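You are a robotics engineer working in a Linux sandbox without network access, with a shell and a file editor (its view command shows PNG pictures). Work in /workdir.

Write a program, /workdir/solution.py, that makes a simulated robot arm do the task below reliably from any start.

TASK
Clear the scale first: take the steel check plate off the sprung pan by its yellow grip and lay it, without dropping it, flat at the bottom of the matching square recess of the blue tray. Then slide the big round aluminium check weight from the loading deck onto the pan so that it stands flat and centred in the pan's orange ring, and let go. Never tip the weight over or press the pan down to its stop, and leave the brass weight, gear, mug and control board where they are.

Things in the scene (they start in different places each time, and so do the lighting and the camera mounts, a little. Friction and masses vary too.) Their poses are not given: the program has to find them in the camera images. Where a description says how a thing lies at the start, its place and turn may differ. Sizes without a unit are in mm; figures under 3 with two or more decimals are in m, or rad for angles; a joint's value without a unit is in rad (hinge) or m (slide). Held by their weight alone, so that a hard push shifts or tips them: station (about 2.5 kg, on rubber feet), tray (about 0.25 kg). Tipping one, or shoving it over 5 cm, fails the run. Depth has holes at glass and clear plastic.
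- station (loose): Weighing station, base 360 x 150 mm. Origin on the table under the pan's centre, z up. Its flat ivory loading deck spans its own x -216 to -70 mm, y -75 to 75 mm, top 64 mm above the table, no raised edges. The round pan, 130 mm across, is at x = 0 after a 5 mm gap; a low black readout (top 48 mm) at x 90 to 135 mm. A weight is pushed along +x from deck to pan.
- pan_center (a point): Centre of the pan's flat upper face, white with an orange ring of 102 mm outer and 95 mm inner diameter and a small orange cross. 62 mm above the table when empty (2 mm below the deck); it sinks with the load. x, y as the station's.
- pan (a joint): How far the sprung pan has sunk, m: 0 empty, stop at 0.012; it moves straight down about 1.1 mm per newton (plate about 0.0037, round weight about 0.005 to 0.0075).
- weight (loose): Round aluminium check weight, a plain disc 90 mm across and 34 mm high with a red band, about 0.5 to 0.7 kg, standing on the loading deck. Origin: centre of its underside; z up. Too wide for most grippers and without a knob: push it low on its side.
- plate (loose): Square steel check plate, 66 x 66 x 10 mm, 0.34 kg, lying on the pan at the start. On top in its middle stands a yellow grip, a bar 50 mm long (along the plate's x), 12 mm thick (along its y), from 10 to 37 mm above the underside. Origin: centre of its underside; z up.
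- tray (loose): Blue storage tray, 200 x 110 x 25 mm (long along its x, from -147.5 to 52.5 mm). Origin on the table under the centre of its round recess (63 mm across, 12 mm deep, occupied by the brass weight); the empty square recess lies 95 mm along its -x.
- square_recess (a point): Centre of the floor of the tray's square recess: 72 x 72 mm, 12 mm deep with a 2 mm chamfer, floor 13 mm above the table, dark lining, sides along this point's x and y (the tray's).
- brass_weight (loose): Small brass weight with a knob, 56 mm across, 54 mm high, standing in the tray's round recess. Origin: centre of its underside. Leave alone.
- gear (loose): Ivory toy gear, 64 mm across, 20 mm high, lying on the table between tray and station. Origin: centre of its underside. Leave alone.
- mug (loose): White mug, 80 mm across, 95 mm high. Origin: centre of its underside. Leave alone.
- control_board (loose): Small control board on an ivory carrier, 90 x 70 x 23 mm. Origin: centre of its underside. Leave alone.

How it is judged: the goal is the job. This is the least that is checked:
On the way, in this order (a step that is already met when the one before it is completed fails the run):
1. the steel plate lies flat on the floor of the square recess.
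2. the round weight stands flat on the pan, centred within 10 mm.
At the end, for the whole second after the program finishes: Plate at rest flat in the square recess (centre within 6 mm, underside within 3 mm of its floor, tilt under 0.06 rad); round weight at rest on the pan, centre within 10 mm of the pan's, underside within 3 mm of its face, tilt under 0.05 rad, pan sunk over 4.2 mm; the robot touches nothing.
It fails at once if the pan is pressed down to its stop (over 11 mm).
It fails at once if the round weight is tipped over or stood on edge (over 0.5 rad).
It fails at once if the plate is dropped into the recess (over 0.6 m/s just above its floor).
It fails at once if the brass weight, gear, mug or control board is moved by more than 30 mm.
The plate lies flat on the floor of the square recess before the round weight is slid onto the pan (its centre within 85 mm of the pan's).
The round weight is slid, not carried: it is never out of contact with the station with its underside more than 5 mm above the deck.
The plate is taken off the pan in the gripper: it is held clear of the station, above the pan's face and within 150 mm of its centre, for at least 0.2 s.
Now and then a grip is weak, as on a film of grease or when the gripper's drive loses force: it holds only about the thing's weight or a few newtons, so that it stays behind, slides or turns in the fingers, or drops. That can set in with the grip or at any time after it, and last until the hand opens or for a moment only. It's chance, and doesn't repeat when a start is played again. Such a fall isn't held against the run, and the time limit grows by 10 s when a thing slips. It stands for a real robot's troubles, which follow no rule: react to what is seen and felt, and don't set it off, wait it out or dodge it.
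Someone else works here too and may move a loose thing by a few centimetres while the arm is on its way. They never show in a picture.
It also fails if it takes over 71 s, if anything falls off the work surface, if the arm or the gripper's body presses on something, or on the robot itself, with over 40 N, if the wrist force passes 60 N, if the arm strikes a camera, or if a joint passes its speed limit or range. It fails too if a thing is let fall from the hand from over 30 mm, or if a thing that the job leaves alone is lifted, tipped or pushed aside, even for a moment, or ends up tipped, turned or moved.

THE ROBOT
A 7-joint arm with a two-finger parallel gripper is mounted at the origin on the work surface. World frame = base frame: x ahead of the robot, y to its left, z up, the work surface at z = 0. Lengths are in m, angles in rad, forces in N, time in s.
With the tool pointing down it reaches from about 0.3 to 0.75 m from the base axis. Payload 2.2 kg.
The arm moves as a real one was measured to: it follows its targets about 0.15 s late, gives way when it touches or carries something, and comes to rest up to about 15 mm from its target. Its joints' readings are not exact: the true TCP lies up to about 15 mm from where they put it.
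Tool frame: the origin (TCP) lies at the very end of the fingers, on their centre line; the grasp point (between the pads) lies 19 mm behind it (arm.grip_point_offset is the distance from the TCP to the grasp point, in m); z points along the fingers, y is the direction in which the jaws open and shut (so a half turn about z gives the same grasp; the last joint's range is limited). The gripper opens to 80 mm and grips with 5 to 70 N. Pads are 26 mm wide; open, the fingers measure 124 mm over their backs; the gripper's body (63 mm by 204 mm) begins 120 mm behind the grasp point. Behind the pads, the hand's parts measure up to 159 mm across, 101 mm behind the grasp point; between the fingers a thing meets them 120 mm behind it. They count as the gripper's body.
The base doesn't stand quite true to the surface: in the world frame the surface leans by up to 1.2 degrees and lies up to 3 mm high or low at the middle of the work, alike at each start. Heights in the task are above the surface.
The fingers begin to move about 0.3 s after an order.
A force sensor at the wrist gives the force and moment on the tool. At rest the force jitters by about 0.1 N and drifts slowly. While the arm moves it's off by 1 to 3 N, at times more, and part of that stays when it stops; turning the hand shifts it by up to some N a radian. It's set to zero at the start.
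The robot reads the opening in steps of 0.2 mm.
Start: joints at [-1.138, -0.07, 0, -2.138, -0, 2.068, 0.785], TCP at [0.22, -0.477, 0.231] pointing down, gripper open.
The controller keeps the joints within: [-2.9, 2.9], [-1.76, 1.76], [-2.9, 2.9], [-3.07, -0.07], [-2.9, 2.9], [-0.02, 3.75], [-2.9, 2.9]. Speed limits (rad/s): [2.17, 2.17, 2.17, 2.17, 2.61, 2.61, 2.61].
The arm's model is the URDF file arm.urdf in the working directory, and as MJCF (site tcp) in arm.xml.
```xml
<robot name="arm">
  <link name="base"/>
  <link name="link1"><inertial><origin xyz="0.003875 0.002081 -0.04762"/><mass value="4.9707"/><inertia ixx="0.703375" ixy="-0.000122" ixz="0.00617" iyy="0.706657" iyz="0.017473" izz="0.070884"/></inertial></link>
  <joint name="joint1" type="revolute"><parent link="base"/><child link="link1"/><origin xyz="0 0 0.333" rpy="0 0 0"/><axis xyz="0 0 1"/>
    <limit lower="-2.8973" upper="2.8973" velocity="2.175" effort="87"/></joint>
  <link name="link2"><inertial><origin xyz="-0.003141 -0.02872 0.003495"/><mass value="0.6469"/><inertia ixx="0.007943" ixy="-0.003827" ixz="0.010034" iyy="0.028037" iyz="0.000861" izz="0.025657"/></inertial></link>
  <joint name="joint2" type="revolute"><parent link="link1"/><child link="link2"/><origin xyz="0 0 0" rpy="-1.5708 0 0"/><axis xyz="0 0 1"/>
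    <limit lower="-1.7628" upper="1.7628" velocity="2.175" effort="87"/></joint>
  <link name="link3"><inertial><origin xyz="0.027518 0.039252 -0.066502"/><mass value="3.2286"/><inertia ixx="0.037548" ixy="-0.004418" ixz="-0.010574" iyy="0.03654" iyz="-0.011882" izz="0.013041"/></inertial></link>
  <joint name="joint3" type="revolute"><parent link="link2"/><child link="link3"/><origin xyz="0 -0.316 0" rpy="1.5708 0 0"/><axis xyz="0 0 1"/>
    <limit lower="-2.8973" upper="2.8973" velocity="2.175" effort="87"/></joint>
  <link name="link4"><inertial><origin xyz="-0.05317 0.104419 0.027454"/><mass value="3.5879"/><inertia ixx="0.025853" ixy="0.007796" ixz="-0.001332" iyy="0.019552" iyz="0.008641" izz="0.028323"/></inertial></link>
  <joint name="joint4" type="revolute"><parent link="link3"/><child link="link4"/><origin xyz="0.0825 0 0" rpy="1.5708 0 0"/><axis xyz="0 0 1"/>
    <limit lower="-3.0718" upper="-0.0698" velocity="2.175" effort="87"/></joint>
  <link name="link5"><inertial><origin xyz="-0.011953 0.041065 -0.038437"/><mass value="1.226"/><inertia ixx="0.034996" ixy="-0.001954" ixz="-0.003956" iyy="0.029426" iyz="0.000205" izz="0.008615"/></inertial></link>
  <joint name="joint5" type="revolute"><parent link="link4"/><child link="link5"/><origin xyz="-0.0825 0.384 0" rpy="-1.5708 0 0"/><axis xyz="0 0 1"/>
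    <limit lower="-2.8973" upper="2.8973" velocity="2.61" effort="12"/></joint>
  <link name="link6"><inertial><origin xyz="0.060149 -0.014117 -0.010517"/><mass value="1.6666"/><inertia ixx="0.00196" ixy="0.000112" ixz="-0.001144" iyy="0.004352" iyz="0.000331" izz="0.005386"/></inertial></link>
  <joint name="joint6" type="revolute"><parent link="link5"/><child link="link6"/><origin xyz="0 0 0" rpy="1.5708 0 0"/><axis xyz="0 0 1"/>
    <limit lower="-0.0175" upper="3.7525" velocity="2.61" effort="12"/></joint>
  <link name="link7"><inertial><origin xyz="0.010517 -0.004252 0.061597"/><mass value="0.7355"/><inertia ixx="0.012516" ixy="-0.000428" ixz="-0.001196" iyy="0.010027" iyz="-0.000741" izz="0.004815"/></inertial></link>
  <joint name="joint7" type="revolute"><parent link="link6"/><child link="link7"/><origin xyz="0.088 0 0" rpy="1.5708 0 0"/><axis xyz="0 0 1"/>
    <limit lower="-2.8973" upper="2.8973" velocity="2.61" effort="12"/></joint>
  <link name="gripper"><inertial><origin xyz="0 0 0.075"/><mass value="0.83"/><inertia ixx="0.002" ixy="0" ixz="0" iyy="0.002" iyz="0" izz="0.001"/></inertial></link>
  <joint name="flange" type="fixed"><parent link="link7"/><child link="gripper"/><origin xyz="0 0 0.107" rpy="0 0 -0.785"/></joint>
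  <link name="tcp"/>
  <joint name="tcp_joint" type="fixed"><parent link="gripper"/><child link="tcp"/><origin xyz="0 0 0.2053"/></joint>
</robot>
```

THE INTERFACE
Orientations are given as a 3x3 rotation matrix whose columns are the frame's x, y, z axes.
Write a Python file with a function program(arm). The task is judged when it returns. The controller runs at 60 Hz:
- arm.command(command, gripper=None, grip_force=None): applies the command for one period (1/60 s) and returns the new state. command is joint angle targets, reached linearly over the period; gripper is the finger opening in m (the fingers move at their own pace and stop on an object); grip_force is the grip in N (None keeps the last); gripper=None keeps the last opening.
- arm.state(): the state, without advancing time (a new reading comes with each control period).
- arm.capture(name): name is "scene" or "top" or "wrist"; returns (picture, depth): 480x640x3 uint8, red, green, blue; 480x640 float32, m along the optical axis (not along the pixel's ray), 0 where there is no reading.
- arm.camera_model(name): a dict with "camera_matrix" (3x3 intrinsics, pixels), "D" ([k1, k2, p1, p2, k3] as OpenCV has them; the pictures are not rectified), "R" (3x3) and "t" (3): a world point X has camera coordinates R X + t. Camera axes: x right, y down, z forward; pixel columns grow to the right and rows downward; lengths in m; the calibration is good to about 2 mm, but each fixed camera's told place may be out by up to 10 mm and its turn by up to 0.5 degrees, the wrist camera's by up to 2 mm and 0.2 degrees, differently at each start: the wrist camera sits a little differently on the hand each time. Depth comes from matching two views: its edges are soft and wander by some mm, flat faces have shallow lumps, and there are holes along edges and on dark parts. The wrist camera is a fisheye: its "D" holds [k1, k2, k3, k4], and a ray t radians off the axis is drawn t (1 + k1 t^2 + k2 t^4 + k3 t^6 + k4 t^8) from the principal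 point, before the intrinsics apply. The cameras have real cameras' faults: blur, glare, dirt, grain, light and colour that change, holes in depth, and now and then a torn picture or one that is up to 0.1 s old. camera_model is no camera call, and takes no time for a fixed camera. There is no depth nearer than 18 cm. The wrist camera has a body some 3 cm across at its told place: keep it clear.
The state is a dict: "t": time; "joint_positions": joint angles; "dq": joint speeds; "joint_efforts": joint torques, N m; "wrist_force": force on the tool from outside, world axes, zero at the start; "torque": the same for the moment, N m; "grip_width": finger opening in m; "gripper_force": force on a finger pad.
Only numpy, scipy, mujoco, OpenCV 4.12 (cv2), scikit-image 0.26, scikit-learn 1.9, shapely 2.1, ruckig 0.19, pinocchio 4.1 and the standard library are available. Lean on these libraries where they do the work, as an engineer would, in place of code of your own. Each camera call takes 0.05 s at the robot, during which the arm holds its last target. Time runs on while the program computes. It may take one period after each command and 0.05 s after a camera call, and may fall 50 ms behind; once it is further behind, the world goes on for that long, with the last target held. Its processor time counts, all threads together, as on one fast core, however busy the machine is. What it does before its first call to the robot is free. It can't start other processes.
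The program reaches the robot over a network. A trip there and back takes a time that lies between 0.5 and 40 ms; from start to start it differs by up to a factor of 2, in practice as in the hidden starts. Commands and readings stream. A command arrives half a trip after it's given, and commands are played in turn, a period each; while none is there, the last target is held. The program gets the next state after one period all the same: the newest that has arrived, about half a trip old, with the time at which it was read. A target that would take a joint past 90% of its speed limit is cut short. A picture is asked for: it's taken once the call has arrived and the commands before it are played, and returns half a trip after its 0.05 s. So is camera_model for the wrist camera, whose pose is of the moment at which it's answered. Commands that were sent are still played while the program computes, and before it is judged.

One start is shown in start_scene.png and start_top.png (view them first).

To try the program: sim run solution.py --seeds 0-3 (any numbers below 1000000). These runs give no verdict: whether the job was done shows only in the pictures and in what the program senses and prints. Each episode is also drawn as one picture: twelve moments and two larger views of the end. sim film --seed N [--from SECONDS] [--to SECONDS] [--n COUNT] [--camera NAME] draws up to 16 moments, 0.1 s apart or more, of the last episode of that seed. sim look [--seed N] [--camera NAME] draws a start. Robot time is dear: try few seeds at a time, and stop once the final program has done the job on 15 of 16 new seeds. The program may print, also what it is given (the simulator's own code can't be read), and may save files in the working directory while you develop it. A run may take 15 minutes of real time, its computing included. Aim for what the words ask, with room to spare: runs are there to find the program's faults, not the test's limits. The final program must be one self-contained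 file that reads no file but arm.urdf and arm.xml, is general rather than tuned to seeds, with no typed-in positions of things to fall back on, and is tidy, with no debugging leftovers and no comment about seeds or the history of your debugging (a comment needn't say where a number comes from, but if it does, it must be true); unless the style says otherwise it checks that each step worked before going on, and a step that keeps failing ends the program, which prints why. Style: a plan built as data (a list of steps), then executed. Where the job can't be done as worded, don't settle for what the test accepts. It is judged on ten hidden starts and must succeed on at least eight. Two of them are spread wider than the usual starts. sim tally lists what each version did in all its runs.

View /workdir/start_scene.png

View /workdir/start_top.png

```bash
cd /workdir; ls -la; cat arm.xml; sim --help; sim run --help; nproc
```

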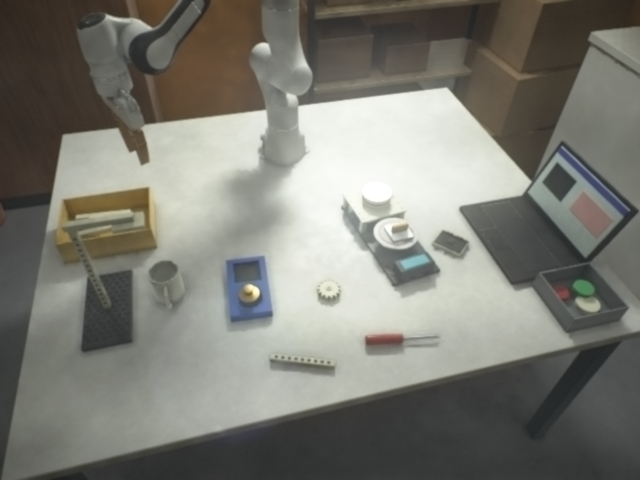

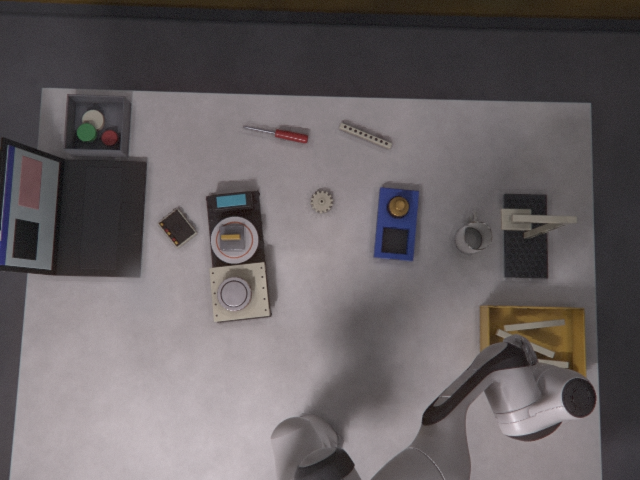

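```text
total 728
drwxr-xr-x  3 agent agent   4096 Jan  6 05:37 .
drwxr-xr-x 23 root  root    4096 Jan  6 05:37 ..
-rw-r--r--  1 agent agent   3568 Jan  1  1970 arm.urdf
-rw-r--r--  1 agent agent   2539 Jan  1  1970 arm.xml
drwxr-xr-x  2 agent agent   4096 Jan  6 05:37 pics
-rw-r--r--  1 agent agent 312162 Jan  1  1970 start_scene.png
-rw-r--r--  1 agent agent 406452 Jan  1  1970 start_top.png
<mujoco model="arm">
  <compiler angle="radian" eulerseq="XYZ"/>
  <worldbody>
    <body name="link1" pos="0 0 0.333" euler="0 0 0">
      <joint name="joint1" axis="0 0 1" range="-2.8973 2.8973" armature="0.178"/>
      <inertial pos="0.003875 0.002081 -0.04762" mass="4.9707" fullinertia="0.703375 0.706657 0.070884 -0.000122 0.00617 0.017473"/>
      <body name="link2" pos="0 0 0" euler="-1.5708 0 0">
        <joint name="joint2" axis="0 0 1" range="-1.7628 1.7628" armature="0.224"/>
        <inertial pos="-0.003141 -0.02872 0.003495" mass="0.6469" fullinertia="0.007943 0.028037 0.025657 -0.003827 0.010034 0.000861"/>
        <body name="link3" pos="0 -0.316 0" euler="1.5708 0 0">
          <joint name="joint3" axis="0 0 1" range="-2.8973 2.8973" armature="0.163"/>
          <inertial pos="0.027518 0.039252 -0.066502" mass="3.2286" fullinertia="0.037548 0.03654 0.013041 -0.004418 -0.010574 -0.011882"/>
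          <body name="link4" pos="0.0825 0 0" euler="1.5708 0 0">
            <joint name="joint4" axis="0 0 1" range="-3.0718 -0.0698" armature="0.0147"/>
            <inertial pos="-0.05317 0.104419 0.027454" mass="3.5879" fullinertia="0.025853 0.019552 0.028323 0.007796 -0.001332 0.008641"/>
            <body name="link5" pos="-0.0825 0.384 0" euler="-1.5708 0 0">
              <joint name="joint5" axis="0 0 1" range="-2.8973 2.8973" armature="0.0793"/>
              <inertial pos="-0.011953 0.041065 -0.038437" mass="1.226" fullinertia="0.034996 0.029426 0.008615 -0.001954 -0.003956 0.000205"/>
              <body name="link6" pos="0 0 0" euler="1.5708 0 0">
                <joint name="joint6" axis="0 0 1" range="-0.0175 3.7525" armature="0.0414"/>
                <inertial pos="0.060149 -0.014117 -0.010517" mass="1.6666" fullinertia="0.00196 0.004352 0.005386 0.000112 -0.001144 0.000331"/>
                <body name="link7" pos="0.088 0 0" euler="1.5708 0 0">
                  <joint name="joint7" axis="0 0 1" range="-2.8973 2.8973" armature="0.0268"/>
                  <inertial pos="0.010517 -0.004252 0.061597" mass="0.7355" fullinertia="0.012516 0.010027 0.004815 -0.000428 -0.001196 -0.000741"/>
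                  <body name="gripper" pos="0 0 0.107" euler="0 0 -0.785">
                    <inertial pos="0 0 0.075" mass="0.83" diaginertia="0.002 0.002 0.001"/>
                    <site name="tcp" pos="0 0 0.2053"/>
                  </body>
                </body>
              </body>
            </body>
          </body>
        </body>
      </body>
    </body>
  </worldbody>
</mujoco>usage: sim [-h] {run,look,film,tally} ...

positional arguments:
  {run,look,film,tally}

options:
  -h, --help            show this help message and exit
usage: sim run [-h] [--seeds SEEDS] [--film] program

positional arguments:
  program

options:
  -h, --help     show this help message and exit
  --seeds SEEDS
  --film
4
```

```bash
cd /workdir; sim look --help; sim film --help; mkdir -p dev; cat > dev/probe0.py <<'E'
import numpy as np, pickle, time
def program(arm):
    d={}
    d['s']=arm.state()
    for n in ['scene','top','wrist']:
        d[n]=(arm.capture(n),arm.camera_model(n))
        print(n,d[n][1],arm.state()['t'])
    print(d['s'],arm.grip_point_offset,[a for a in dir(arm) if a[0]!='_'])
    pickle.dump(d,open('dev/p0_%d.pkl'%(time.time()*1000%1e8),'wb'))
E
sim run dev/probe0.py --seeds 0-5; ls . dev pics
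```

```text
usage: sim look [-h] [--seed SEED] [--camera CAMERA]

options:
  -h, --help       show this help message and exit
  --seed SEED
  --camera CAMERA
usage: sim film [-h] [--seed SEED] [--from START] [--to STOP] [--n N]
                [--camera CAMERA]

options:
  -h, --help       show this help message and exit
  --seed SEED
  --from START
  --to STOP
  --n N
  --camera CAMERA
seed 0: ran (1.47 s)
  peaks (forces smoothed over 0.04 s; joint_speed as a share of its limit): {'wrist_N': 0.07, 'joint_speed': 0.0}
  printed:
    scene {'camera_matrix': array([[490.66666667,   0.        , 313.1       ],
           [  0.        , 490.66666667, 239.76666667],
           [  0.        ,   0.        ,   1.        ]]), 'D': array([0.0123, 0.    , 0.    , 0.    , 0.    ]), 'R': array([[ 0.2846472 ,  0.9585641 , -0.01143862],
           [ 0.70323535, -0.21690633, -0.67706107],
           [-0.65148754,  0.1846795 , -0.73583793]]), 't': array([-0.13803843, -0.33935697,  1.80723486])} 0.0583
    top {'camera_matrix': array([[601.4,   0. , 327.4],
           [  0. , 601.4, 242.9],
           [  0. ,   0. ,   1. ]]), 'D': array([0.0317, 0.    , 0.    , 0.    , 0.    ]), 'R': array([[-0.0100674 , -0.9998338 ,  0.01519966],
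           [-0.99288454,  0.00819142, -0.11879896],
           [ 0.11865471, -0.0162875 , -0.99280198]]), 't': array([-0.02948267,  0.56284876,  1.63679524])} 0.1083
    wrist {'camera_matrix': array([[237.05,   0.  , 319.5 ],
           [  0.  , 237.6 , 239.5 ],
           [  0.  ,   0.  ,   1.  ]]), 'D': array([0.3497, 0.0012, 0.    , 0.    ]), 'R': array([[-9.08273687e-01, -4.18375713e-01,  8.20164144e-04],
           [-4.02749980e-01,  8.74878372e-01,  2.69035849e-01],
           [-1.13275609e-01,  2.44027862e-01, -9.63129814e-01]]), 't': array([0.0168862 , 0.46938918, 0.56272954])} 0.175
    {'t': 0.0, 'joint_positions': array([-1.13800397e+00, -7.07878209e-02,  7.62562940e-06, -2.14006518e+00,
            4.59944936e-08,  2.06793495e+00,  7.85007514e-01]), 'dq': array([-0.00382872, -0.00232121, -0.00283479, -0.00079874,  0.00182739,
            0.00514721,  0.00079303]), 'joint_efforts': array([ 5.11013382e-01, -2.79757101e+01,  4.84854004e-01,  2.29116894e+01,
            5.77426885e-01,  2.44232557e+00,  1.93221348e-02]), 'wrist_force': array([0., 0., 0.]), 'torque': array([-0.00252543, -0.00163354, -0.00379865]), 'gripper_force': 0.0, 'grip_width': 0.080541} 0.0189 ['PlanningError', 'camera_model', 'capture', 'command', 'grip_point_offset', 'state']
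seed 1: ran (1.47 s)
  peaks (forces smoothed over 0.04 s; joint_speed as a share of its limit): {'wrist_N': 0.07, 'joint_speed': 0.0}
  printed:
    scene {'camera_matrix': array([[490.66666667,   0.        , 313.1       ],
           [  0.        , 490.66666667, 239.76666667],
           [  0.        ,   0.        ,   1.        ]]), 'D': array([0.0123, 0.    , 0.    , 0.    , 0.    ]), 'R': array([[ 0.30819412,  0.95128269, -0.00881015],
           [ 0.68724685, -0.22903697, -0.68937206],
           [-0.65780556,  0.20640567, -0.72435388]]), 't': array([-0.15893975, -0.34232405,  1.78630198])} 0.05
    top {'camera_matrix': array([[601.4,   0. , 327.4],
           [  0. , 601.4, 242.9],
           [  0. ,   0. ,   1. ]]), 'D': array([0.0317, 0.    , 0.    , 0.    , 0.    ]), 'R': array([[-0.01987013, -0.99977519,  0.00739918],
           [-0.99195548,  0.01878824, -0.12518515],
           [ 0.12501799, -0.0098271 , -0.99210581]]), 't': array([-9.41754174e-04,  5.53387436e-01,  1.65410959e+00])} 0.1083
    wrist {'camera_matrix': array([[237.05,   0.  , 319.5 ],
           [  0.  , 237.6 , 239.5 ],
           [  0.  ,   0.  ,   1.  ]]), 'D': array([0.3497, 0.0012, 0.    , 0.    ]), 'R': array([[-9.08273646e-01, -4.18375802e-01,  8.20201489e-04],
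           [-4.02750018e-01,  8.74878255e-01,  2.69036172e-01],
           [-1.13275801e-01,  2.44028129e-01, -9.63129724e-01]]), 't': array([0.01688613, 0.46938806, 0.56273304])} 0.1667
    {'t': 0.0, 'joint_positions': array([-1.13799912e+00, -7.07833770e-02,  8.63232011e-07, -2.14007000e+00,
            1.41578470e-06,  2.06794777e+00,  7.84997930e-01]), 'dq': array([-0.00326404, -0.00088712,  0.00453255,  0.00254188,  0.00231211,
            0.00221608,  0.00189934]), 'joint_efforts': array([ 5.12324261e-01, -2.79659559e+01,  4.89543194e-01,  2.29233007e+01,
            5.86115785e-01,  2.44607186e+00,  1.91694106e-02]), 'wrist_force': array([0., 0., 0.]), 'torque': array([ 0.00374854, -0.0085765 ,  0.00253744]), 'gripper_force': 0.0, 'grip_width': 0.080541} 0.0189 ['PlanningError', 'camera_model', 'capture', 'command', 'grip_point_offset', 'state']
seed 2: ran (1.47 s)
  peaks (forces smoothed over 0.04 s; joint_speed as a share of its limit): {'wrist_N': 0.07, 'joint_speed': 0.0}
  printed:
    scene {'camera_matrix': array([[490.66666667,   0.        , 313.1       ],
           [  0.        , 490.66666667, 239.76666667],
           [  0.        ,   0.        ,   1.        ]]), 'D': array([0.0123, 0.    , 0.    , 0.    , 0.    ]), 'R': array([[ 0.28247264,  0.95882219, -0.02948254],
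           [ 0.69979458, -0.22698887, -0.6773209 ],
           [-0.65612252,  0.1706929 , -0.73509671]]), 't': array([-0.12928633, -0.35979082,  1.80577402])} 0.0583
    top {'camera_matrix': array([[601.4,   0. , 327.4],
           [  0. , 601.4, 242.9],
           [  0. ,   0. ,   1. ]]), 'D': array([0.0317, 0.    , 0.    , 0.    , 0.    ]), 'R': array([[ 0.01421493, -0.99936417,  0.03269847],
           [-0.99207791, -0.01817836, -0.12430195],
           [ 0.12481732, -0.03067248, -0.99170552]]), 't': array([-0.04122247,  0.56848541,  1.66145753])} 0.1083
    wrist {'camera_matrix': array([[237.05,   0.  , 319.5 ],
           [  0.  , 237.6 , 239.5 ],
           [  0.  ,   0.  ,   1.  ]]), 'D': array([0.3497, 0.0012, 0.    , 0.    ]), 'R': array([[-9.08273646e-01, -4.18375802e-01,  8.20201489e-04],
           [-4.02750018e-01,  8.74878255e-01,  2.69036172e-01],
           [-1.13275801e-01,  2.44028129e-01, -9.63129724e-01]]), 't': array([0.01688424, 0.46938242, 0.56273677])} 0.1667
    {'t': 0.0, 'joint_positions': array([-1.13799260e+00, -7.07832110e-02,  3.98192922e-06, -2.14006563e+00,
           -3.85983906e-06,  2.06795166e+00,  7.85001161e-01]), 'dq': array([ 0.00244   ,  0.00065358,  0.00267742, -0.00361392,  0.00183542,
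            0.00024574,  0.00070567]), 'joint_efforts': array([ 5.10837413e-01, -2.79749092e+01,  4.74964801e-01,  2.29115831e+01,
            5.80099147e-01,  2.44298757e+00,  8.77144739e-03]), 'wrist_force': array([0., 0., 0.]), 'torque': array([ 0.00094406,  0.00492521, -0.00268246]), 'gripper_force': 0.0, 'grip_width': 0.080541} 0.0189 ['PlanningError', 'camera_model', 'capture', 'command', 'grip_point_offset', 'state']
seed 3: ran (1.47 s)
  peaks (forces smoothed over 0.04 s; joint_speed as a share of its limit): {'wrist_N': 0.07, 'joint_speed': 0.0}
  printed:
    scene {'camera_matrix': array([[490.66666667,   0.        , 313.1       ],
           [  0.        , 490.66666667, 239.76666667],
           [  0.        ,   0.        ,   1.        ]]), 'D': array([0.0123, 0.    , 0.    , 0.    , 0.    ]), 'R': array([[ 0.28386714,  0.95856642, -0.0238717 ],
           [ 0.70193031, -0.22469928, -0.67587282],
           [-0.65323295,  0.17510182, -0.73663157]]), 't': array([-0.1236695 , -0.36634129,  1.80855038])} 0.0583
    top {'camera_matrix': array([[601.4,   0. , 327.4],
           [  0. , 601.4, 242.9],
           [  0. ,   0. ,   1. ]]), 'D': array([0.0317, 0.    , 0.    , 0.    , 0.    ]), 'R': array([[ 0.02351873, -0.99963773,  0.01308734],
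           [-0.99462228, -0.02471749, -0.10057618],
           [ 0.10086323, -0.01065154, -0.99484328]]), 't': array([-0.02765425,  0.54082774,  1.67370155])} 0.1083
    wrist {'camera_matrix': array([[237.05,   0.  , 319.5 ],
           [  0.  , 237.6 , 239.5 ],
           [  0.  ,   0.  ,   1.  ]]), 'D': array([0.3497, 0.0012, 0.    , 0.    ]), 'R': array([[-9.08273646e-01, -4.18375802e-01,  8.20201489e-04],
           [-4.02750018e-01,  8.74878255e-01,  2.69036172e-01],
           [-1.13275801e-01,  2.44028129e-01, -9.63129724e-01]]), 't': array([0.01688543, 0.46938689, 0.56273119])} 0.1667
    {'t': 0.0, 'joint_positions': array([-1.13799730e+00, -7.07840835e-02, -8.61248904e-07, -2.14006618e+00,
            7.94205900e-06,  2.06794522e+00,  7.85002690e-01]), 'dq': array([ 4.24324636e-04,  1.41570572e-03, -3.98781049e-04, -2.71483367e-03,
           -3.54232103e-05, -3.06461825e-03,  2.02100198e-04]), 'joint_efforts': array([ 5.20740448e-01, -2.79707438e+01,  4.80057351e-01,  2.29026750e+01,
            5.79845556e-01,  2.44864914e+00,  2.12051496e-02]), 'wrist_force': array([0., 0., 0.]), 'torque': array([-0.00249482, -0.00346825, -0.00530356]), 'gripper_force': 0.0, 'grip_width': 0.080541} 0.0189 ['PlanningError', 'camera_model', 'capture', 'command', 'grip_point_offset', 'state']
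seed 4: ran (1.47 s)
  peaks (forces smoothed over 0.04 s; joint_speed as a share of its limit): {'wrist_N': 0.07, 'joint_speed': 0.0}
  printed:
    scene {'camera_matrix': array([[490.66666667,   0.        , 313.1       ],
           [  0.        , 490.66666667, 239.76666667],
           [  0.        ,   0.        ,   1.        ]]), 'D': array([0.0123, 0.    , 0.    , 0.    , 0.    ]), 'R': array([[ 0.28426157,  0.95839994, -0.0257861 ],
           [ 0.68572327, -0.2220356 , -0.69316938],
           [-0.67005892,  0.17935929, -0.72031333]]), 't': array([-0.1442733 , -0.31385183,  1.81269572])} 0.05
    top {'camera_matrix': array([[601.4,   0. , 327.4],
           [  0. , 601.4, 242.9],
           [  0. ,   0. ,   1. ]]), 'D': array([0.0317, 0.    , 0.    , 0.    , 0.    ]), 'R': array([[ 0.00927031, -0.99994601,  0.00469499],
           [-0.99194644, -0.00978906, -0.12627916],
           [ 0.1263183 , -0.00348654, -0.99198363]]), 't': array([-0.01996922,  0.55737596,  1.65493774])} 0.1083
    wrist {'camera_matrix': array([[237.05,   0.  , 319.5 ],
           [  0.  , 237.6 , 239.5 ],
           [  0.  ,   0.  ,   1.  ]]), 'D': array([0.3497, 0.0012, 0.    , 0.    ]), 'R': array([[-9.08273702e-01, -4.18375680e-01,  8.20165628e-04],
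           [-4.02749909e-01,  8.74878302e-01,  2.69036184e-01],
           [-1.13275742e-01,  2.44028169e-01, -9.63129721e-01]]), 't': array([0.01688691, 0.46938964, 0.56273355])} 0.1667
    {'t': 0.0, 'joint_positions': array([-1.13799798e+00, -7.07831728e-02,  2.61264704e-06, -2.14006229e+00,
            2.42728936e-06,  2.06794489e+00,  7.84992168e-01]), 'dq': array([-0.00108366, -0.00243674, -0.00140953,  0.00011198,  0.0014456 ,
           -0.00148858,  0.00019209]), 'joint_efforts': array([ 5.14337870e-01, -2.79828033e+01,  4.76492857e-01,  2.29133719e+01,
            5.75408259e-01,  2.45582875e+00,  6.40849862e-03]), 'wrist_force': array([0., 0., 0.]), 'torque': array([ 0.00985092, -0.00707534,  0.01057876]), 'gripper_force': 0.0, 'grip_width': 0.080541} 0.0189 ['PlanningError', 'camera_model', 'capture', 'command', 'grip_point_offset', 'state']
seed 5: ran (1.47 s)
  peaks (forces smoothed over 0.04 s; joint_speed as a share of its limit): {'wrist_N': 0.07, 'joint_speed': 0.0}
  printed:
    scene {'camera_matrix': array([[490.66666667,   0.        , 313.1       ],
           [  0.        , 490.66666667, 239.76666667],
           [  0.        ,   0.        ,   1.        ]]), 'D': array([0.0123, 0.    , 0.    , 0.    , 0.    ]), 'R': array([[ 0.27730906,  0.96076105, -0.00615555],
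           [ 0.70380473, -0.2074955 , -0.67941483],
           [-0.65403256,  0.18407558, -0.73372856]]), 't': array([-0.12536237, -0.35342229,  1.8039674 ])} 0.0583
    top {'camera_matrix': array([[601.4,   0. , 327.4],
           [  0. , 601.4, 242.9],
           [  0. ,   0. ,   1. ]]), 'D': array([0.0317, 0.    , 0.    , 0.    , 0.    ]), 'R': array([[-0.01856771, -0.99948781,  0.02606435],
           [-0.99301479,  0.01539686, -0.11698102],
           [ 0.11651979, -0.02805435, -0.99279207]]), 't': array([-0.02244474,  0.55024123,  1.64742964])} 0.1083
    wrist {'camera_matrix': array([[237.05,   0.  , 319.5 ],
           [  0.  , 237.6 , 239.5 ],
           [  0.  ,   0.  ,   1.  ]]), 'D': array([0.3497, 0.0012, 0.    , 0.    ]), 'R': array([[-9.08273646e-01, -4.18375802e-01,  8.20201489e-04],
           [-4.02750018e-01,  8.74878255e-01,  2.69036172e-01],
           [-1.13275801e-01,  2.44028129e-01, -9.63129724e-01]]), 't': array([0.01688413, 0.46938282, 0.56273442])} 0.1667
    {'t': 0.0, 'joint_positions': array([-1.13799694e+00, -7.07883145e-02,  1.35179556e-06, -2.14007357e+00,
            3.34843899e-06,  2.06793879e+00,  7.84990699e-01]), 'dq': array([-0.00186121, -0.00414493,  0.00153753, -0.00085893,  0.0016667 ,
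           -0.00558535, -0.00204678]), 'joint_efforts': array([ 5.18406314e-01, -2.79851724e+01,  4.85432717e-01,  2.28981852e+01,
            5.73648094e-01,  2.44056514e+00,  2.33026680e-02]), 'wrist_force': array([0., 0., 0.]), 'torque': array([-0.00083252,  0.00222838,  0.00357212]), 'gripper_force': 0.0, 'grip_width': 0.080541} 0.0189 ['PlanningError', 'camera_model', 'capture', 'command', 'grip_point_offset', 'state']
6 run
.:
arm.urdf
arm.xml
dev
pics
start_scene.png
start_top.png

dev:
p0_13846800.pkl
p0_13846844.pkl
p0_13846891.pkl
p0_13846909.pkl
p0_13849556.pkl
p0_13849599.pkl
probe0.py

pics:
```

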